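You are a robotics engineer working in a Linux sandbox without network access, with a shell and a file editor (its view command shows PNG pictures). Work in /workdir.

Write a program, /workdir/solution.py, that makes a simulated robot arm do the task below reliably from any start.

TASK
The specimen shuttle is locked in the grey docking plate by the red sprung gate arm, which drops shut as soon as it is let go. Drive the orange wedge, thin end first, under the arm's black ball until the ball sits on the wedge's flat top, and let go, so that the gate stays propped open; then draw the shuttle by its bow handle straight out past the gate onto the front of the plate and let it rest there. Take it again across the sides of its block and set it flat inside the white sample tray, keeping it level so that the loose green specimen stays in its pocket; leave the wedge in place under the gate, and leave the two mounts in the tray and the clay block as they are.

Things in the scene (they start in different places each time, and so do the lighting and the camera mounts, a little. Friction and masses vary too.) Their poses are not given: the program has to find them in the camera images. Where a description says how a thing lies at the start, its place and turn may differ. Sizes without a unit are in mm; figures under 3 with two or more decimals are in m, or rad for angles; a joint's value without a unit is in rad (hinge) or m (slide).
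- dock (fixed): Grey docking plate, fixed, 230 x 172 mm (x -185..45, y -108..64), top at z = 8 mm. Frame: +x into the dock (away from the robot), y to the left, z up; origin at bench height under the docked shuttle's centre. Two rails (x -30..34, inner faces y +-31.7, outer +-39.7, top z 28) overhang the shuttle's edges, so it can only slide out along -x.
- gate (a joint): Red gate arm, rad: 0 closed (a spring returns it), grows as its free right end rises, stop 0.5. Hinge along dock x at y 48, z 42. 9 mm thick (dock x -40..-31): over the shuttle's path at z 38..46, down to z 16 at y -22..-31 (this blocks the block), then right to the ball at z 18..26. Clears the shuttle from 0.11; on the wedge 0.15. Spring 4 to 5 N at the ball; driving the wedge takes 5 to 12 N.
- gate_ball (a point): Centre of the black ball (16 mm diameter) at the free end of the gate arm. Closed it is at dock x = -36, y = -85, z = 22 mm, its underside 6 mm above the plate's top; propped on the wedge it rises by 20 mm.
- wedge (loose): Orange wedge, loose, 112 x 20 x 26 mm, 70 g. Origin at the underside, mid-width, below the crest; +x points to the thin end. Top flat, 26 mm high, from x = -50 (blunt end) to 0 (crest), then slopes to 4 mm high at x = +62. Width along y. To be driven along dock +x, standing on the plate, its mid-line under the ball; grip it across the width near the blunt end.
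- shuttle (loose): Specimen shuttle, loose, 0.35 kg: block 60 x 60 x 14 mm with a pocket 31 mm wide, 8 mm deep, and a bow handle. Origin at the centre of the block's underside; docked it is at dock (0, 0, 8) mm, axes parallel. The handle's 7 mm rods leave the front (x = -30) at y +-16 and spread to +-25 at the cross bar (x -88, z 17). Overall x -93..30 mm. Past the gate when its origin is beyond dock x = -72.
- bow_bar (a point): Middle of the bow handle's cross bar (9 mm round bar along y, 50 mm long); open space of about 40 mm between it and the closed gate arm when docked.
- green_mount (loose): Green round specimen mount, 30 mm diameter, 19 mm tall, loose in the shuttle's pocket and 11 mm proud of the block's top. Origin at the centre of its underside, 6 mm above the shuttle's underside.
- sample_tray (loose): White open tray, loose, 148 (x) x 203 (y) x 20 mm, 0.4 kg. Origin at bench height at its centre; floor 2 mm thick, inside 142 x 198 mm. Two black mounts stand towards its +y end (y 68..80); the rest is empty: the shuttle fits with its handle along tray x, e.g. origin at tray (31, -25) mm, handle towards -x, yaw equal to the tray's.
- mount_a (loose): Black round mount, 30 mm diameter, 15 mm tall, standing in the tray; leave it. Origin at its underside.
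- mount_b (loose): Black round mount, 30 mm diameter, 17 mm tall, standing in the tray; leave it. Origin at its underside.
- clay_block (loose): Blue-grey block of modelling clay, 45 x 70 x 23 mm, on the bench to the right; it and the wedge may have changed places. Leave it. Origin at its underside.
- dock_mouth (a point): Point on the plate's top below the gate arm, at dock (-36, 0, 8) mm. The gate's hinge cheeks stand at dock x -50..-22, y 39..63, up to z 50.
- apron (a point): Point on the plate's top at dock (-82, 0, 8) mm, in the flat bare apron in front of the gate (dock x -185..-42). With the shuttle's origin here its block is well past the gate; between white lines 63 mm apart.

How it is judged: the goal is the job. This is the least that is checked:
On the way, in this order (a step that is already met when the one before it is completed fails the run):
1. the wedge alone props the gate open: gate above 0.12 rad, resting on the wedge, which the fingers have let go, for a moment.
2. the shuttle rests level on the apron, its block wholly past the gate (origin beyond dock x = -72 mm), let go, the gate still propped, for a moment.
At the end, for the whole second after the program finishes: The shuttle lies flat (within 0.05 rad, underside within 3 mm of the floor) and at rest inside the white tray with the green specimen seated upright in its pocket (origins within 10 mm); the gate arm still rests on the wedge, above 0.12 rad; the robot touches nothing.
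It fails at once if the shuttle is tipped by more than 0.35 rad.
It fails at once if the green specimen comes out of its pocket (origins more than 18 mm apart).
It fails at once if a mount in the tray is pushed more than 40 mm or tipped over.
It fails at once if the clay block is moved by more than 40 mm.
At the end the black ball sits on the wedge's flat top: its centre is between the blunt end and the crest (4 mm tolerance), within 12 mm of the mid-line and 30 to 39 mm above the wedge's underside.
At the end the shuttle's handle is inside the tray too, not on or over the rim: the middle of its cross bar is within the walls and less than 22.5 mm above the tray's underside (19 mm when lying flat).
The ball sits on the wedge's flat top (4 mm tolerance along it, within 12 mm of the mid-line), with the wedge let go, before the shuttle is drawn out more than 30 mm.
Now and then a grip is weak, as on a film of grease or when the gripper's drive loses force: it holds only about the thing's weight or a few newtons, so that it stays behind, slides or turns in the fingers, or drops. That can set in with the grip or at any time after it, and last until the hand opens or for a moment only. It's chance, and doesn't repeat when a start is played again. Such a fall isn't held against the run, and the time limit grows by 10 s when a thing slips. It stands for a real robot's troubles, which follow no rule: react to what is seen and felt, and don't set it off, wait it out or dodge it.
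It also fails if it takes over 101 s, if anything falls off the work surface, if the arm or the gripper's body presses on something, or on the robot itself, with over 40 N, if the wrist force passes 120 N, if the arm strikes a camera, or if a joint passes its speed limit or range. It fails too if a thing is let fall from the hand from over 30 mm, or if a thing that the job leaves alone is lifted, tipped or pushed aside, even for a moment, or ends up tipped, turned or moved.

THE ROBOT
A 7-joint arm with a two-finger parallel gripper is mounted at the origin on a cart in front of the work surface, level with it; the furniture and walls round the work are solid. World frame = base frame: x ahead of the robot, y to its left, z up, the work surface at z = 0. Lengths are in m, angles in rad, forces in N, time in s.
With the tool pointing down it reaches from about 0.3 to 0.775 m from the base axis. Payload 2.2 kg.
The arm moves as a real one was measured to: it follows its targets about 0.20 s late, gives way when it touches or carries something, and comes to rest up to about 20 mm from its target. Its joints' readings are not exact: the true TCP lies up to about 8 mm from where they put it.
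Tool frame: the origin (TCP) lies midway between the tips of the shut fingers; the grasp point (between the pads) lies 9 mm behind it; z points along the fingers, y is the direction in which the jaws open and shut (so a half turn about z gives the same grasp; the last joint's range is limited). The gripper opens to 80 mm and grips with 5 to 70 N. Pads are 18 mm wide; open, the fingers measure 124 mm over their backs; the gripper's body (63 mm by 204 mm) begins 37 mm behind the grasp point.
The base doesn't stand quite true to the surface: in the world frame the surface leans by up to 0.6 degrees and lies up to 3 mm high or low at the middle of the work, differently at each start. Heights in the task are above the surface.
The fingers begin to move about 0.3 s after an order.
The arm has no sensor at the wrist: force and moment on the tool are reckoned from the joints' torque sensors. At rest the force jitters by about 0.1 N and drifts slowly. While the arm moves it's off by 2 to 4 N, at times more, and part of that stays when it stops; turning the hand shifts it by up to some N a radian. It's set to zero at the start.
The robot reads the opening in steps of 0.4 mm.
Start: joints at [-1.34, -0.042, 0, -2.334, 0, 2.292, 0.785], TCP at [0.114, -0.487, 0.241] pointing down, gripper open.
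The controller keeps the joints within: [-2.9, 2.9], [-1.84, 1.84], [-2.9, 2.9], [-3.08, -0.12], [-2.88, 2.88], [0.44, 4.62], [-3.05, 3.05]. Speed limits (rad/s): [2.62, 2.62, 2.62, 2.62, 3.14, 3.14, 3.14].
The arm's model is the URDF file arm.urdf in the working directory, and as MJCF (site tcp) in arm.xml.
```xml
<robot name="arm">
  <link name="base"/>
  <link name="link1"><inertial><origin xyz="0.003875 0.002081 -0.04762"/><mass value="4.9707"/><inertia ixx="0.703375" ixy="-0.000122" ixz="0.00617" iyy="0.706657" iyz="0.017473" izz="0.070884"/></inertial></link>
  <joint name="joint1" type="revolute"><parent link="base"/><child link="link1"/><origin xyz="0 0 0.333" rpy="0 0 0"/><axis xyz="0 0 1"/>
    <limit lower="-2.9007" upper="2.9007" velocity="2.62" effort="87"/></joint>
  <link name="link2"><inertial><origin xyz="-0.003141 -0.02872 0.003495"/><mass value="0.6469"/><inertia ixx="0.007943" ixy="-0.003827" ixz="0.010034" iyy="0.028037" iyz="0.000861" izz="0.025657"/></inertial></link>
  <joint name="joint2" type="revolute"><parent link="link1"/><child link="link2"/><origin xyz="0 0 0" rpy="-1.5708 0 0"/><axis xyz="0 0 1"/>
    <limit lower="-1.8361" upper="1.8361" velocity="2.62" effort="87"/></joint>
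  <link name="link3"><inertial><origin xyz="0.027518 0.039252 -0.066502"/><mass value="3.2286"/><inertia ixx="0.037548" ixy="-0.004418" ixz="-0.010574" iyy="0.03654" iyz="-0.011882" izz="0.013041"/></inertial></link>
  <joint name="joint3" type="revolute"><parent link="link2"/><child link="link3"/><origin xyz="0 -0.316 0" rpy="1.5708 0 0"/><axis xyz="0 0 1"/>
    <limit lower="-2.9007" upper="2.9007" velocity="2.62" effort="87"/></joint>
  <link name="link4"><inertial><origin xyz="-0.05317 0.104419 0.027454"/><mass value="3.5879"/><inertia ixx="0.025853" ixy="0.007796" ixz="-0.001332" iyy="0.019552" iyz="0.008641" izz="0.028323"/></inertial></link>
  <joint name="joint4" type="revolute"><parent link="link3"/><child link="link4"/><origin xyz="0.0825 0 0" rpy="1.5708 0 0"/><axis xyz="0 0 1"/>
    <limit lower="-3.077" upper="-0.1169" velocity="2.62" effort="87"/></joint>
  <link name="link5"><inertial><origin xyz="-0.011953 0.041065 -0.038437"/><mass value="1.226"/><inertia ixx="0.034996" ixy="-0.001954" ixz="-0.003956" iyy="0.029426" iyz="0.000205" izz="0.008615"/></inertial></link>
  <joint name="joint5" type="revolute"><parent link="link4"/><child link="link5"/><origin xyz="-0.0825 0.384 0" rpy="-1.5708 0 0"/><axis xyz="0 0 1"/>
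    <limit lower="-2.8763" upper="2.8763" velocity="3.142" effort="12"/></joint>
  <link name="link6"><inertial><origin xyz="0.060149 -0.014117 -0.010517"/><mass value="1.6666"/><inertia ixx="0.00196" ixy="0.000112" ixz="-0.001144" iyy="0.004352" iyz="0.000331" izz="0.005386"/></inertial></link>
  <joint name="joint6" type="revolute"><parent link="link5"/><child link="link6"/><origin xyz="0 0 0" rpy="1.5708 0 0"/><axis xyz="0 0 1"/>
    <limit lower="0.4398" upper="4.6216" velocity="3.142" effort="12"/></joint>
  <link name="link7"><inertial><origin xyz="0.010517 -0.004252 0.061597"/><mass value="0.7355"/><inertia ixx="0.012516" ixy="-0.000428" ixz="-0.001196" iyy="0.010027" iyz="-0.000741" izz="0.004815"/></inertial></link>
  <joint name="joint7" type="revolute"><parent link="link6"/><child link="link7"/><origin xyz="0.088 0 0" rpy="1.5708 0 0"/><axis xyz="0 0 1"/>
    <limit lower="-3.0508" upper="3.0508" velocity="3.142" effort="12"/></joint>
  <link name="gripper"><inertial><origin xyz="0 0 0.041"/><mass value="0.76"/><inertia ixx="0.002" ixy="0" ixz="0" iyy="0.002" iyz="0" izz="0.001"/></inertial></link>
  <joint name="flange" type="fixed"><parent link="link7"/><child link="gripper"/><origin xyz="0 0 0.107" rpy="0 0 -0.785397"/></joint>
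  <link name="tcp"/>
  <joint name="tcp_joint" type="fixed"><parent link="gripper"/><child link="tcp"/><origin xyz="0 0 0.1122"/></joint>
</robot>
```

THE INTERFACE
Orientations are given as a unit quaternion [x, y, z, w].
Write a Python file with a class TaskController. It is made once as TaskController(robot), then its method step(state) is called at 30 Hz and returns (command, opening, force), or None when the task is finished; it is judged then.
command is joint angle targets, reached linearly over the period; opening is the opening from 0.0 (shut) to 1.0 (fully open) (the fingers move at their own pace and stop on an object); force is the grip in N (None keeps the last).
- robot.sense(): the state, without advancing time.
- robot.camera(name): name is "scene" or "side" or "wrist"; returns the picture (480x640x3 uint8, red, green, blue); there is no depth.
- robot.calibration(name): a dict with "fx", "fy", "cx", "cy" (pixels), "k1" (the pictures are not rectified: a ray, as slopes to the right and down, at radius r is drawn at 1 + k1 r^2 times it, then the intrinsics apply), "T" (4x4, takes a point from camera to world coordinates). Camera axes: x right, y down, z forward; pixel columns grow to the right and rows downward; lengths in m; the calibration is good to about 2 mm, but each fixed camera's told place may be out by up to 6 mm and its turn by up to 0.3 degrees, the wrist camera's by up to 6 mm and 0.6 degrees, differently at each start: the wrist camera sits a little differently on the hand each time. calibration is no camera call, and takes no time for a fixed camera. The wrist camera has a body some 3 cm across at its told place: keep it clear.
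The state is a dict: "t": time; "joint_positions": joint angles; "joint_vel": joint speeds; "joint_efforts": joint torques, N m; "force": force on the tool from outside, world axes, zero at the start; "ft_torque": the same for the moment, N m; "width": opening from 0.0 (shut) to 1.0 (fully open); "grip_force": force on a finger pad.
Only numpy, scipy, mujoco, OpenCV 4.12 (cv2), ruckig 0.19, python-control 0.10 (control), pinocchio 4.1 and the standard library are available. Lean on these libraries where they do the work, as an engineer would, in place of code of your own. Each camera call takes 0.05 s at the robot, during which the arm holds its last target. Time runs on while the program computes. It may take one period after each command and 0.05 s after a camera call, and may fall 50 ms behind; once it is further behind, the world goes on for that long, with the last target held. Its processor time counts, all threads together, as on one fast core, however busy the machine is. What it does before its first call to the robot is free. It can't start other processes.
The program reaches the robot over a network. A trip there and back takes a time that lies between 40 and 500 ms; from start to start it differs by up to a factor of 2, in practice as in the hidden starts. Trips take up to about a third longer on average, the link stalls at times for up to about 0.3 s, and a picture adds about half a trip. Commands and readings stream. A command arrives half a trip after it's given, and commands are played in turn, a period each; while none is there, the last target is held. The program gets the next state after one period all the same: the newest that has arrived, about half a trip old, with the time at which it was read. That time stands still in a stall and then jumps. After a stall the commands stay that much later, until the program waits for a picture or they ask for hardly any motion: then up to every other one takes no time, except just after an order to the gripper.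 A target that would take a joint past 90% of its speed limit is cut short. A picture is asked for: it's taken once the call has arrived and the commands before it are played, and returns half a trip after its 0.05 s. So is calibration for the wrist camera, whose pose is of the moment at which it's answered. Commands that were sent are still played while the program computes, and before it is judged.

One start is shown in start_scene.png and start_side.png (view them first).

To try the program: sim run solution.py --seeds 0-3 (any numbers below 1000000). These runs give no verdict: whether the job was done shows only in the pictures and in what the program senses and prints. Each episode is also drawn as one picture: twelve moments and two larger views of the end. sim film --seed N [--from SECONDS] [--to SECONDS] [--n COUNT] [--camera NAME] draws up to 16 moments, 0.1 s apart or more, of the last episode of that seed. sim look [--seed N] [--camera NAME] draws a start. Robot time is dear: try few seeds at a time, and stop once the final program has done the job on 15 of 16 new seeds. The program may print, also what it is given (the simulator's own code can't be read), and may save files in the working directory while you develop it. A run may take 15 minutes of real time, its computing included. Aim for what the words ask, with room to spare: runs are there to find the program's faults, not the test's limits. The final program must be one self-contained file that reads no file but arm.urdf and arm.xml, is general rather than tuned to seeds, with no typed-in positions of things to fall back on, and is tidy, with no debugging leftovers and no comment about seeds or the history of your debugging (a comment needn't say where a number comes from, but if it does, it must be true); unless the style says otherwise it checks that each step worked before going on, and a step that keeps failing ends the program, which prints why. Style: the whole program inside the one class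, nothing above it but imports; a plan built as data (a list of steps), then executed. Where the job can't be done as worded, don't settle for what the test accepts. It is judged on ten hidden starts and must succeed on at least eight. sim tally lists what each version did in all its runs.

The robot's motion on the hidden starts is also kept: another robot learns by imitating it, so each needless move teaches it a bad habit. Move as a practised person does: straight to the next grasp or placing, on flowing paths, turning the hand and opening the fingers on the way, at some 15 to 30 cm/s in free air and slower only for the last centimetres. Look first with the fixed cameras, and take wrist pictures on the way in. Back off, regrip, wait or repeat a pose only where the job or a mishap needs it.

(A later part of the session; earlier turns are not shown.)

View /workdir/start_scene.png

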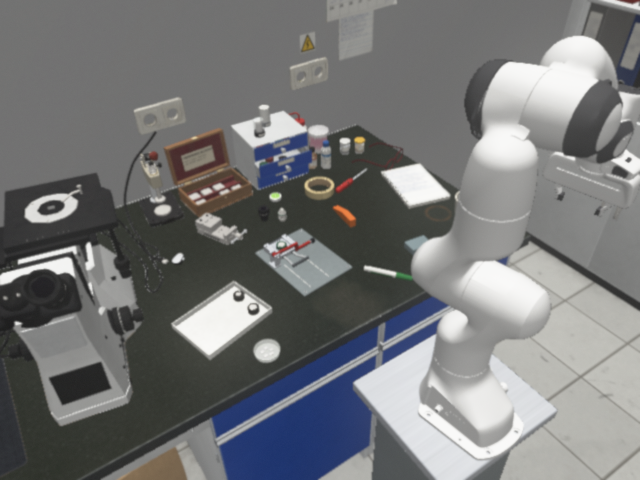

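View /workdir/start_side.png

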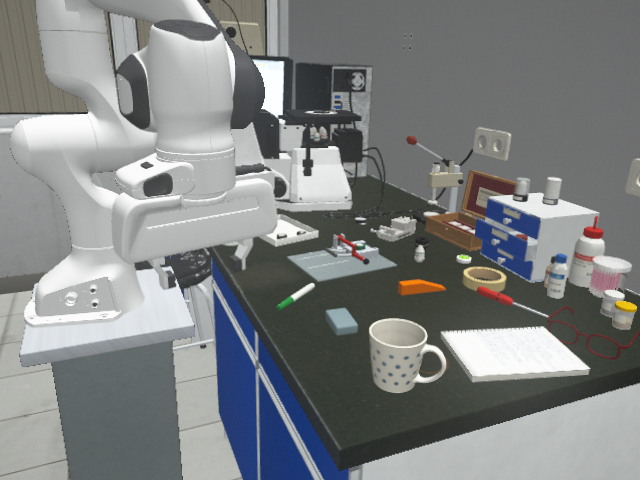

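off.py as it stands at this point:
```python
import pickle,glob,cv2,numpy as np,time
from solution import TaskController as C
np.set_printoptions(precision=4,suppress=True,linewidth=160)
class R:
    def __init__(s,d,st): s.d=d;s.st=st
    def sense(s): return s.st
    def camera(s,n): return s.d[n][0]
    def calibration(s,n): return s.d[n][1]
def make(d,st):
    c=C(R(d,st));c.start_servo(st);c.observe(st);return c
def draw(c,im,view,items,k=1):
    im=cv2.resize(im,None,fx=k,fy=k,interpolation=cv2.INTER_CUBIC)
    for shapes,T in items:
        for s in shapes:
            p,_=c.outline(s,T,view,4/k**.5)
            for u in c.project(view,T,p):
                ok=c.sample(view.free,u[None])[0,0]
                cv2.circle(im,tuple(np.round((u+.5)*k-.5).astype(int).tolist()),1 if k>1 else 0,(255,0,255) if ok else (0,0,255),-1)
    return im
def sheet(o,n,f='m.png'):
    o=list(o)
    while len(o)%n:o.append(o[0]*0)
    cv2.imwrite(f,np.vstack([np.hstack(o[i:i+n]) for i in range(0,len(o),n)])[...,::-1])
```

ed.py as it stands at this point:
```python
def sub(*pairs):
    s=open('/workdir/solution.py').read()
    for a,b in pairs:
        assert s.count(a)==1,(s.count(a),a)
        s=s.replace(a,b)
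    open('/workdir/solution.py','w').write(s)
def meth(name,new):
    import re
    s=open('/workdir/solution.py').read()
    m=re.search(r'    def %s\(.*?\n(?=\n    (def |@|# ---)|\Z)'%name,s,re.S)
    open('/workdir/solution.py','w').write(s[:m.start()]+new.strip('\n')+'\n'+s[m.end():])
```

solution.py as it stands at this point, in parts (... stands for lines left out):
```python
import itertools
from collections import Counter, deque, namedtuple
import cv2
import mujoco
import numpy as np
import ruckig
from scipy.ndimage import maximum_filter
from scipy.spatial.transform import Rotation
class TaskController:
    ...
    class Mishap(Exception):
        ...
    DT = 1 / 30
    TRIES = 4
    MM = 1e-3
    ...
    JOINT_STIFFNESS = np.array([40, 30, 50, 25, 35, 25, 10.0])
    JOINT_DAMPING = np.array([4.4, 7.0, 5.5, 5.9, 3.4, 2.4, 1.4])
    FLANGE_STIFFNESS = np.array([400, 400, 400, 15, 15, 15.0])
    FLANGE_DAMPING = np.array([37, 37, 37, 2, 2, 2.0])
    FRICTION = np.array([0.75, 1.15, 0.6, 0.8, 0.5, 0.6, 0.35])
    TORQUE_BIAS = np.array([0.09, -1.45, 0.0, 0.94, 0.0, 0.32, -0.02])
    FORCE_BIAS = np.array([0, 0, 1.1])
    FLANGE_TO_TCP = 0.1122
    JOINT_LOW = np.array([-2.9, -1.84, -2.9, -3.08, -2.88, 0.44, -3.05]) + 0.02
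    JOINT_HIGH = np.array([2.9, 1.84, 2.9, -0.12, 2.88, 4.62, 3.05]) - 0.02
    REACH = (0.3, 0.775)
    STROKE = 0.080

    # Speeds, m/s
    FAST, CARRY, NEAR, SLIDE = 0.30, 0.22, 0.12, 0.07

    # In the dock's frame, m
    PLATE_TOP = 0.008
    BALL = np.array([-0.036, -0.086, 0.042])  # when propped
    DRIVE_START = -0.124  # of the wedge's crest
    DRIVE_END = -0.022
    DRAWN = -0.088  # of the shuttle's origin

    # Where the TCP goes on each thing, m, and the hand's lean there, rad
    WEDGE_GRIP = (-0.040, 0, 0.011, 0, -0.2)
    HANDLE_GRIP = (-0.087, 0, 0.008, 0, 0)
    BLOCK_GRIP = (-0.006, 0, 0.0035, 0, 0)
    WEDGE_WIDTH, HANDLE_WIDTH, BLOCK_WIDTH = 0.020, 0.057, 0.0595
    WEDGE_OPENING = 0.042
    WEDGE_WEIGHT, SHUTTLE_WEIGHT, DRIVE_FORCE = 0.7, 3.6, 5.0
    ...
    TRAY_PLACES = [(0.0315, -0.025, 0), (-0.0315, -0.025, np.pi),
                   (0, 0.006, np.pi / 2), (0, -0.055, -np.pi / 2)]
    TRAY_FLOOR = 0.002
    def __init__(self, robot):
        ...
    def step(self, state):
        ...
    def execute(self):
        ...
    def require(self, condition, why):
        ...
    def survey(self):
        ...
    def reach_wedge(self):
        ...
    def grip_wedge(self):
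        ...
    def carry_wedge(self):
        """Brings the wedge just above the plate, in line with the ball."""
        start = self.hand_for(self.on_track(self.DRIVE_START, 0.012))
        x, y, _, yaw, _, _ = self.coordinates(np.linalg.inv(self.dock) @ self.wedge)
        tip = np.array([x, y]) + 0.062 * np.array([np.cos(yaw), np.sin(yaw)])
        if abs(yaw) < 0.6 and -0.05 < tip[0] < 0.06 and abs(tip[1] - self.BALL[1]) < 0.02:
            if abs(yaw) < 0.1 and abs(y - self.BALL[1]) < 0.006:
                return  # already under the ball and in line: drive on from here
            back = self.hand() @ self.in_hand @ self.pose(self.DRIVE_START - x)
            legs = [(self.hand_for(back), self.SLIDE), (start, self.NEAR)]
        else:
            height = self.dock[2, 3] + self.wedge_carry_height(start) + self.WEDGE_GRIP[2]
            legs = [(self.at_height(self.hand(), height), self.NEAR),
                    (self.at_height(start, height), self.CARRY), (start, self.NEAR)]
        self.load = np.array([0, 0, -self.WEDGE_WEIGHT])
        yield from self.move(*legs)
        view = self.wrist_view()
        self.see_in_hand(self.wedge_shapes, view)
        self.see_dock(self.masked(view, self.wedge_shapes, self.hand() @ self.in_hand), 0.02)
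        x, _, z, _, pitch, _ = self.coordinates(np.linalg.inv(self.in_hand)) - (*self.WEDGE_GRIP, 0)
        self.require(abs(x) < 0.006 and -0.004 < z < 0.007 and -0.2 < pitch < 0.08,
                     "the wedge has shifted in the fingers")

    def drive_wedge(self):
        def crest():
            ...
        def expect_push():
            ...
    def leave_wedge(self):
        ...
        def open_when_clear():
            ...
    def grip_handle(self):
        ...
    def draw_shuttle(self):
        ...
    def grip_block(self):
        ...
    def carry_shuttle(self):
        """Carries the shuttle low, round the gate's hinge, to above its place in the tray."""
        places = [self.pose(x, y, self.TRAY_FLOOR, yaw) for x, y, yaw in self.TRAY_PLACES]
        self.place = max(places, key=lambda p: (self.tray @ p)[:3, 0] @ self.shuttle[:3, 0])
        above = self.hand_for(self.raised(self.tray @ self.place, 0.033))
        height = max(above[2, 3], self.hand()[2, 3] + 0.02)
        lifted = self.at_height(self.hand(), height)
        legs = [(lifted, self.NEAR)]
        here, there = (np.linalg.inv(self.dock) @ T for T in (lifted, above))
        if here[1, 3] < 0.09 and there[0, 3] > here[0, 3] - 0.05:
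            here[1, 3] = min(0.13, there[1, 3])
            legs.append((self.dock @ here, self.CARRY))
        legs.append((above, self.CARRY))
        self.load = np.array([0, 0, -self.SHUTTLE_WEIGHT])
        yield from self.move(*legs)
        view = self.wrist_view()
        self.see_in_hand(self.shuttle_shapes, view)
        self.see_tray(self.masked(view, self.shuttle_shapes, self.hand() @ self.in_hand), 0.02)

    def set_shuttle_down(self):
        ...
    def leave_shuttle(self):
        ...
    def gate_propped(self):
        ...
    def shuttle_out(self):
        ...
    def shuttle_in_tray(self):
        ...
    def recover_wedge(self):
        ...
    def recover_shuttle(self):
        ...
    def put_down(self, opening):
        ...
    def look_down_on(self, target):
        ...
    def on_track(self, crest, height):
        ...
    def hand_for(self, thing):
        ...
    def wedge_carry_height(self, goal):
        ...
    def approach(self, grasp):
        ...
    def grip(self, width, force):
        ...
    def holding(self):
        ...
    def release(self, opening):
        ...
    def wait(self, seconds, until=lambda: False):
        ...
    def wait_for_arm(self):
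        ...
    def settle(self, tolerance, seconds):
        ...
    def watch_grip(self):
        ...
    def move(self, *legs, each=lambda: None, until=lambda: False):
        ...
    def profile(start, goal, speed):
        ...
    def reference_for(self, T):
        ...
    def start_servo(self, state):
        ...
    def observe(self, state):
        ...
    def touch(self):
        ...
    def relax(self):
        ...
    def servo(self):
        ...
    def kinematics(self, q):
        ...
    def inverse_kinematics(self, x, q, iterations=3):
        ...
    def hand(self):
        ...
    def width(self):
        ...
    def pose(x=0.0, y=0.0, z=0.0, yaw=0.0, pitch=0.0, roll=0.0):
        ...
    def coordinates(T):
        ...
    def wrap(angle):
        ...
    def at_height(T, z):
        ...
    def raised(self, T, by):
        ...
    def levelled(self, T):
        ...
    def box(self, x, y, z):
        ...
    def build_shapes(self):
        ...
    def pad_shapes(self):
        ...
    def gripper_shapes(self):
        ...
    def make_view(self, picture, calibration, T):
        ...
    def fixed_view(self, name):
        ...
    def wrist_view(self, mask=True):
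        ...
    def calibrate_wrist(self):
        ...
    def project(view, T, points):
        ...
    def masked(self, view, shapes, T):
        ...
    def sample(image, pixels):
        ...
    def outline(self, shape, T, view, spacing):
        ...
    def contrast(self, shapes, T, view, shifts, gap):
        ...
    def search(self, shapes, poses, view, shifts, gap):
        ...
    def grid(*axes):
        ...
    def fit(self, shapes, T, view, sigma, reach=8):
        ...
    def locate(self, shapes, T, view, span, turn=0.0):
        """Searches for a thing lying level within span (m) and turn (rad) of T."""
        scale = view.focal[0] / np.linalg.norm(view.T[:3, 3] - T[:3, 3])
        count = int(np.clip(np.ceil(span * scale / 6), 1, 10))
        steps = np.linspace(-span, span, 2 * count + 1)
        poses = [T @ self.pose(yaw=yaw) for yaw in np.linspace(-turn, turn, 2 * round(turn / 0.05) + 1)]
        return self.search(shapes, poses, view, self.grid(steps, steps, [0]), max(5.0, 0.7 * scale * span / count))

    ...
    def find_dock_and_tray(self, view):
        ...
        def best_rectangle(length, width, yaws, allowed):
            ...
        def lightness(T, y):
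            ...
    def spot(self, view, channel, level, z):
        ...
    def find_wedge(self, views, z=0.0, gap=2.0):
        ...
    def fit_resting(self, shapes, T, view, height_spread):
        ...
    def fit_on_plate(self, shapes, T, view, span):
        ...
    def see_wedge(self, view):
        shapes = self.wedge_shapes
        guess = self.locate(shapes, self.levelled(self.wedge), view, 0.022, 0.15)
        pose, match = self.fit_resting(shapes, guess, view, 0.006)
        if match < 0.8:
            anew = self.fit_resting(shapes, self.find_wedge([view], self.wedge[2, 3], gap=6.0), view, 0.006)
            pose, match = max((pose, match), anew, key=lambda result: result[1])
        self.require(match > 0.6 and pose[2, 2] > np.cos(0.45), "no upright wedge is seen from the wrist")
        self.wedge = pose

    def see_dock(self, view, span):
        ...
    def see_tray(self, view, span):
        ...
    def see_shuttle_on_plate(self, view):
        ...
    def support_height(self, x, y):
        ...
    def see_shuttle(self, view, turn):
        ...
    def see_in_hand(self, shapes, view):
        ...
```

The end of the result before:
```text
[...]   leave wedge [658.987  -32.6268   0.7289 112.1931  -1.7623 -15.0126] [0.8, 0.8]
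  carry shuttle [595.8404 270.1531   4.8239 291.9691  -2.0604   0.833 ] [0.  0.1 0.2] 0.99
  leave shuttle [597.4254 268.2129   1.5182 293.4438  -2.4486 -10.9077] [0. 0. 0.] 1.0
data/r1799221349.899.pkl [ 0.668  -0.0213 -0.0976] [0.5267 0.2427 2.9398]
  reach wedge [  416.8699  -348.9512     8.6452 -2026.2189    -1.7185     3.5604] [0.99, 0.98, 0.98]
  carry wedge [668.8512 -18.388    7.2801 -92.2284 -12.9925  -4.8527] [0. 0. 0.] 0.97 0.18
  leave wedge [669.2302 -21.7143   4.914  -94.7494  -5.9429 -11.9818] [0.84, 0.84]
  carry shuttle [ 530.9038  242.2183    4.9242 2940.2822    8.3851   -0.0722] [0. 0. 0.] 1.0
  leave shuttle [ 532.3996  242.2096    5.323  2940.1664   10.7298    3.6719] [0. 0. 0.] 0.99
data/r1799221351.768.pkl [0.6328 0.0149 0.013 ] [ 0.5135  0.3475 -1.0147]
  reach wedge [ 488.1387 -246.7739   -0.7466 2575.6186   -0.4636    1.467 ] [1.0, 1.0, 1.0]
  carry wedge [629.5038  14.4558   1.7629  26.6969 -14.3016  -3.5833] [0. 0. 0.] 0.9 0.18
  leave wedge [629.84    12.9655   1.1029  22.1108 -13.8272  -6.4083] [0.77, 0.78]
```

```bash
cd /workdir; cat > t8.py <<'E'
from off import *
I=np.linalg.inv;o=[]
import matplotlib; matplotlib.use('Agg'); import matplotlib.pyplot as plt
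fig,ax=plt.subplots(5,1,figsize=(8,12))
for a,f in zip(ax,sorted(glob.glob('data/r*'))):
    log,pics,cal,mount=pickle.load(open(f,'rb'))
    d={n:(im,cal[n]) for n,im,_,_ in pics[:3]};c=make(d,pics[2][2]);list(c.survey())
    d['wrist']=(pics[4][1],);c.robot.st=pics[4][2];v=c.wrist_view();c.dock[2,3]=.004
    v=c.masked(v,c.wedge_shapes,pics[4][3][0][3][0]);c.see_dock(v,.02)
    xs=np.linspace(-.03,.03,61)
    for s in c.dock_shapes: a.plot(xs,c.contrast([s],c.dock,v,c.grid(xs,[0],[0])@c.dock[:3,:3].T,5))
    o.append(draw(c,pics[4][1],v,[(c.dock_shapes,c.dock)]))
plt.savefig('d.png');sheet(o,3)
E
python t8.py
```

View /workdir/m.png

View /workdir/d.png

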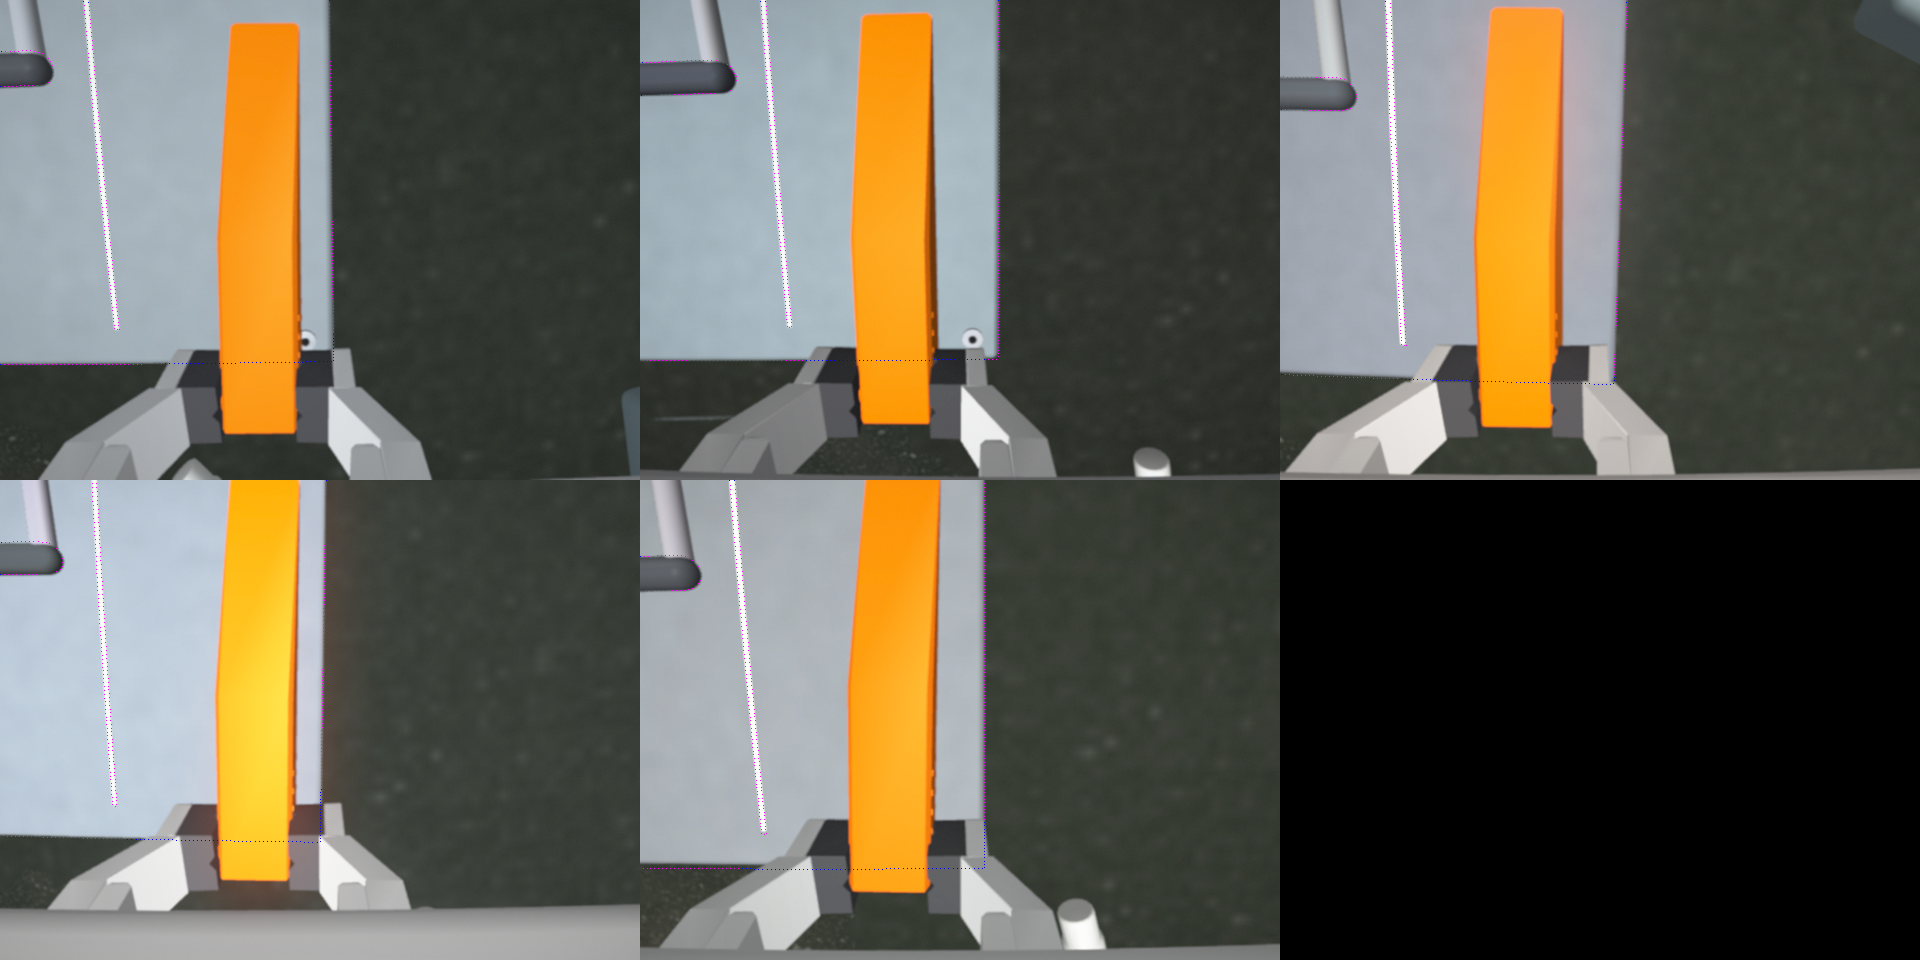

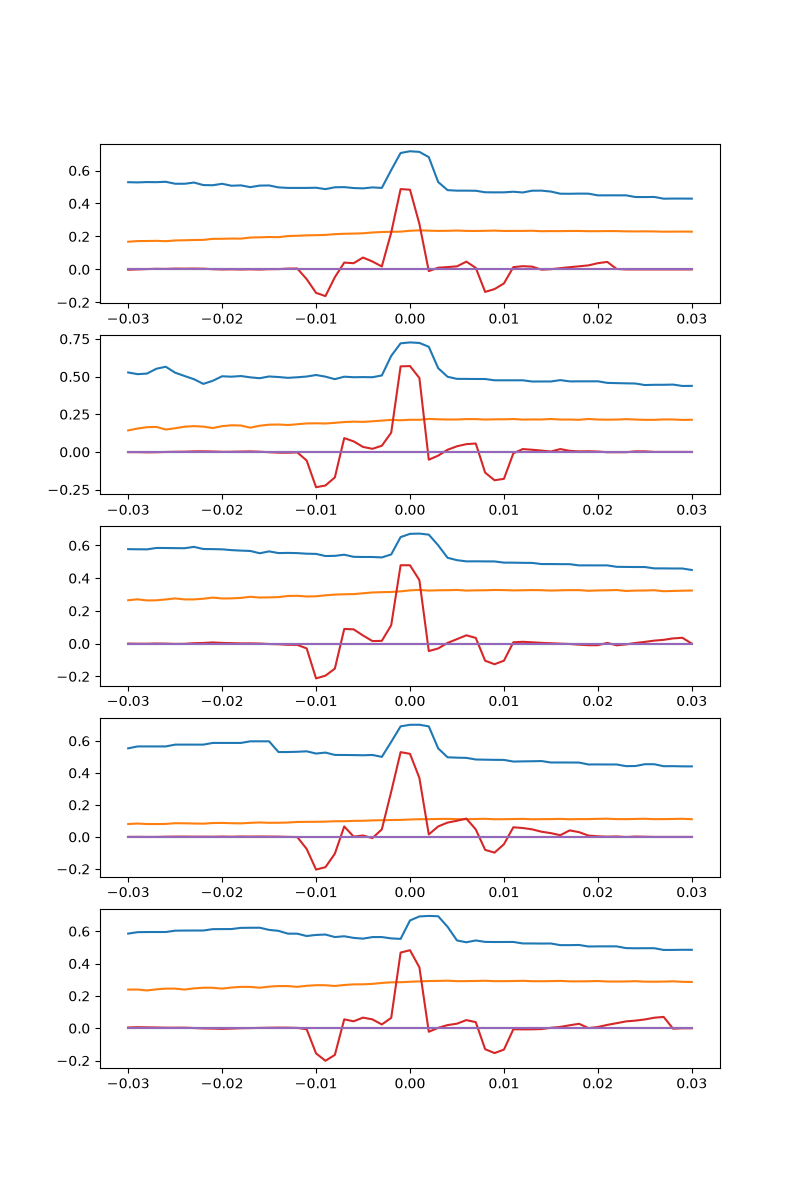

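```bash
cd /workdir; python - <<'E'
from ed import *
sub(("self.hand() @ self.in_hand), 0.02)\n        x,","self.hand() @ self.in_hand), self.SURVEY_ERROR)\n        x,"),
("self.hand() @ self.in_hand), 0.02)\n\n","self.hand() @ self.in_hand), self.SURVEY_ERROR)\n\n"),
("view, 0.022, 0.15)","view, self.SURVEY_ERROR, 0.15)"),
("    STROKE = 0.080\n","    STROKE = 0.080\n    SURVEY_ERROR = 0.028  # how far off a place found with the fixed cameras may be\n"),
("/ 6), 1, 10))","/ 6), 1, 12))"),("DRIVE_START = -0.124","DRIVE_START = -0.128"))
E
python t7.py | grep carry; python mkdev.py; sim run dev.py --seeds 3,5,6,7,8,11
```

```text
  carry wedge [ 669.6948  -62.4103    6.7384 -109.9688  -13.3405   -3.9784] [0. 0. 0.] 0.95 0.21
  carry shuttle [ 620.6507  202.9265    6.2271 2788.2732    8.9128    0.0783] [0. 0. 0.] 1.0
  carry wedge [677.9588  25.7122   4.1999 -89.4432 -17.2517  -5.813 ] [24.3  2.2  0.7] 0.98 0.19
  carry shuttle [576.4843 253.5625   4.8703 -52.4985 -10.9758   2.5658] [0.  0.1 0.1] 1.0
  carry wedge [658.4344 -30.4888   2.0899 118.9622  -7.5369  -6.6607] [0. 0. 0.] 0.87 0.19
  carry shuttle [595.8403 270.1589   4.8324 291.9628  -2.0651   0.8236] [0.  0.1 0.2] 0.99
  carry wedge [668.8521 -18.3892   7.2808 -92.2396 -12.9993  -4.8524] [0.  0.  0.1] 0.96 0.19
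  carry shuttle [ 530.904   242.2182    4.9238 2940.2805    8.398    -0.0734] [0. 0. 0.] 1.0
  carry wedge [629.5035  14.4563   1.7645  26.7009 -14.32    -3.5951] [0. 0. 0.] 0.9 0.2
seed 3: ran (34.79 s, 0.51 s of it while the program computed)
  peaks (forces smoothed over 0.04 s; joint_speed as a share of its limit): {'wrist_N': 6.68, 'joint_speed': 0.57}
  printed:
    31.0 s, leave shuttle: the shuttle is not seen from the wrist
    31.8 s, leave shuttle: the shuttle is not seen from the wrist
    32.6 s, leave shuttle: the shuttle is not seen from the wrist
    33.3 s, leave shuttle: the shuttle is not seen from the wrist
    Giving up: 'leave shuttle' failed 4 times.
    data/r1799221496.798.pkl survey@0.0 reach wedge@1.4 grip wedge@4.5 carry wedge@6.4 drive wedge@9.9 leave wedge@16.1 grip handle@18.5 draw shuttle@20.3 grip block@22.7 carry shuttle@24.6 set shuttle down@27.4 leave shuttle@28.7 recover@31.0 recover@31.8 recover@32.6
    ball in wedge [-18.9   1.5  34.1] shuttle vs place [11.2 -0.1  4.6 -6.9  6.4 -0.1]
    max err dict_values([0.0, 3.5, 1.8, 3.0, 5.1, 4.0, 1.9, 2.6, 2.9, 1.9, 5.4, 5.8, 2.4])
seed 5: ran (11.32 s, 0.33 s of it while the program computed)
  peaks (forces smoothed over 0.04 s; joint_speed as a share of its limit): {'wrist_N': 7.85, 'joint_speed': 0.91}
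  printed:
    8.7 s, drive wedge: the arm is held back
    9.3 s, drive wedge: the arm is held back
    9.6 s, drive wedge: the arm is held back
    9.9 s, drive wedge: the arm is held back
    Giving up: 'drive wedge' failed 4 times.
    data/r1799221474.804.pkl survey@0.0 reach wedge@1.2 grip wedge@3.7 carry wedge@5.6 drive wedge@7.7 recover@8.7 recover@9.3 recover@9.6
    max err dict_values([0.0, 3.6, 1.9, 3.7, 1370.1, 1550.6])
seed 6: ran (27.58 s, 0.33 s of it while the program computed)
  peaks (forces smoothed over 0.04 s; joint_speed as a share of its limit): {'wrist_N': 7.4, 'joint_speed': 0.58}
  printed:
    Done at 26.1 s.
    data/r1799221490.425.pkl survey@0.0 reach wedge@1.0 grip wedge@4.0 carry wedge@5.9 drive wedge@9.4 leave wedge@11.5 grip handle@13.8 draw shuttle@15.5 grip block@18.1 carry shuttle@19.9 set shuttle down@22.8 leave shuttle@23.9
    ball in wedge [-19.5   0.6  34.1] shuttle vs place [-0.2  1.2 -0.3 -2.   6.2  0.5]
    max err dict_values([0.0, 3.6, 1.8, 3.6, 2.4, 3.5, 1.3, 2.3, 2.2, 4.6, 2.4, 2.1])
seed 7: ran (33.27 s, 0.31 s of it while the program computed)
  peaks (forces smoothed over 0.04 s; joint_speed as a share of its limit): {'wrist_N': 16.11, 'joint_speed': 0.78}
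  printed:
    9.2 s, carry wedge: the wedge has shifted in the fingers
    Done at 31.8 s.
    data/r1799221502.147.pkl survey@0.0 reach wedge@1.1 grip wedge@3.9 carry wedge@5.8 recover@9.2 grip wedge@12.3 carry wedge@14.6 drive wedge@16.1 leave wedge@18.2 grip handle@20.4 draw shuttle@22.1 grip block@24.4 carry shuttle@26.2 set shuttle down@28.5 leave shuttle@29.6
    ball in wedge [-18.5   1.3  34.1] shuttle vs place [-0.3 -4.5  0.5 -8.9  1.  13.8]
    max err dict_values([0.0, 2.4, 7.5, 22.1, 24.4, 2.7, 3.2, 1.6, 2.4, 2.4, 4.3, 4.4, 5.3])
seed 8: ran (32.04 s, 0.36 s of it while the program computed)
  peaks (forces smoothed over 0.04 s; joint_speed as a share of its limit): {'wrist_N': 9.8, 'joint_speed': 0.72}
  printed:
    Done at 30.6 s.
    data/r1799221505.402.pkl survey@0.0 reach wedge@1.6 grip wedge@4.6 carry wedge@6.6 drive wedge@11.1 leave wedge@15.7 grip handle@18.2 draw shuttle@20.0 grip block@22.6 carry shuttle@24.4 set shuttle down@26.9 leave shuttle@28.2
    ball in wedge [-21.7   2.6  34.2] shuttle vs place [-2.1  0.7 -0.5 -2.4  8.   7.4]
    weak (6.8, 'carry wedge', 19.6) (7.1, 'carry wedge', 13.9)
    max err dict_values([0.0, 18.8, 3.0, 9.5, 7.5, 5.8, 2.7, 2.9, 2.7, 3.0, 3.6, 2.9])
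seed 11: ran (27.42 s, 0.35 s of it while the program computed)
  peaks (forces smoothed over 0.04 s; joint_speed as a share of its limit): {'wrist_N': 7.4, 'joint_speed': 0.58}
  printed:
    Done at 26.0 s.
    data/r1799221514.795.pkl survey@0.0 reach wedge@1.1 grip wedge@4.3 carry wedge@6.2 drive wedge@9.8 leave wedge@11.9 grip handle@14.1 draw shuttle@15.8 grip block@18.1 carry shuttle@19.9 set shuttle down@22.7 leave shuttle@23.8
    ball in wedge [-18.6  -0.4  34.1] shuttle vs place [ 0.8 -0.8 -0.8  0.2 14.8 10.7]
    max err dict_values([0.0, 2.8, 1.6, 3.5, 3.5, 3.5, 0.9, 1.8, 2.0, 3.2, 1.6, 1.7])
seed 3 drawn, picture: /workdir/pics/film_25_3.png
seed 5 drawn, picture: /workdir/pics/film_25_5.png
seed 6 drawn, picture: /workdir/pics/film_25_6.png
seed 7 drawn, picture: /workdir/pics/film_25_7.png
seed 8 drawn, picture: /workdir/pics/film_25_8.png
seed 11 drawn, picture: /workdir/pics/film_25_11.png
6 run
```

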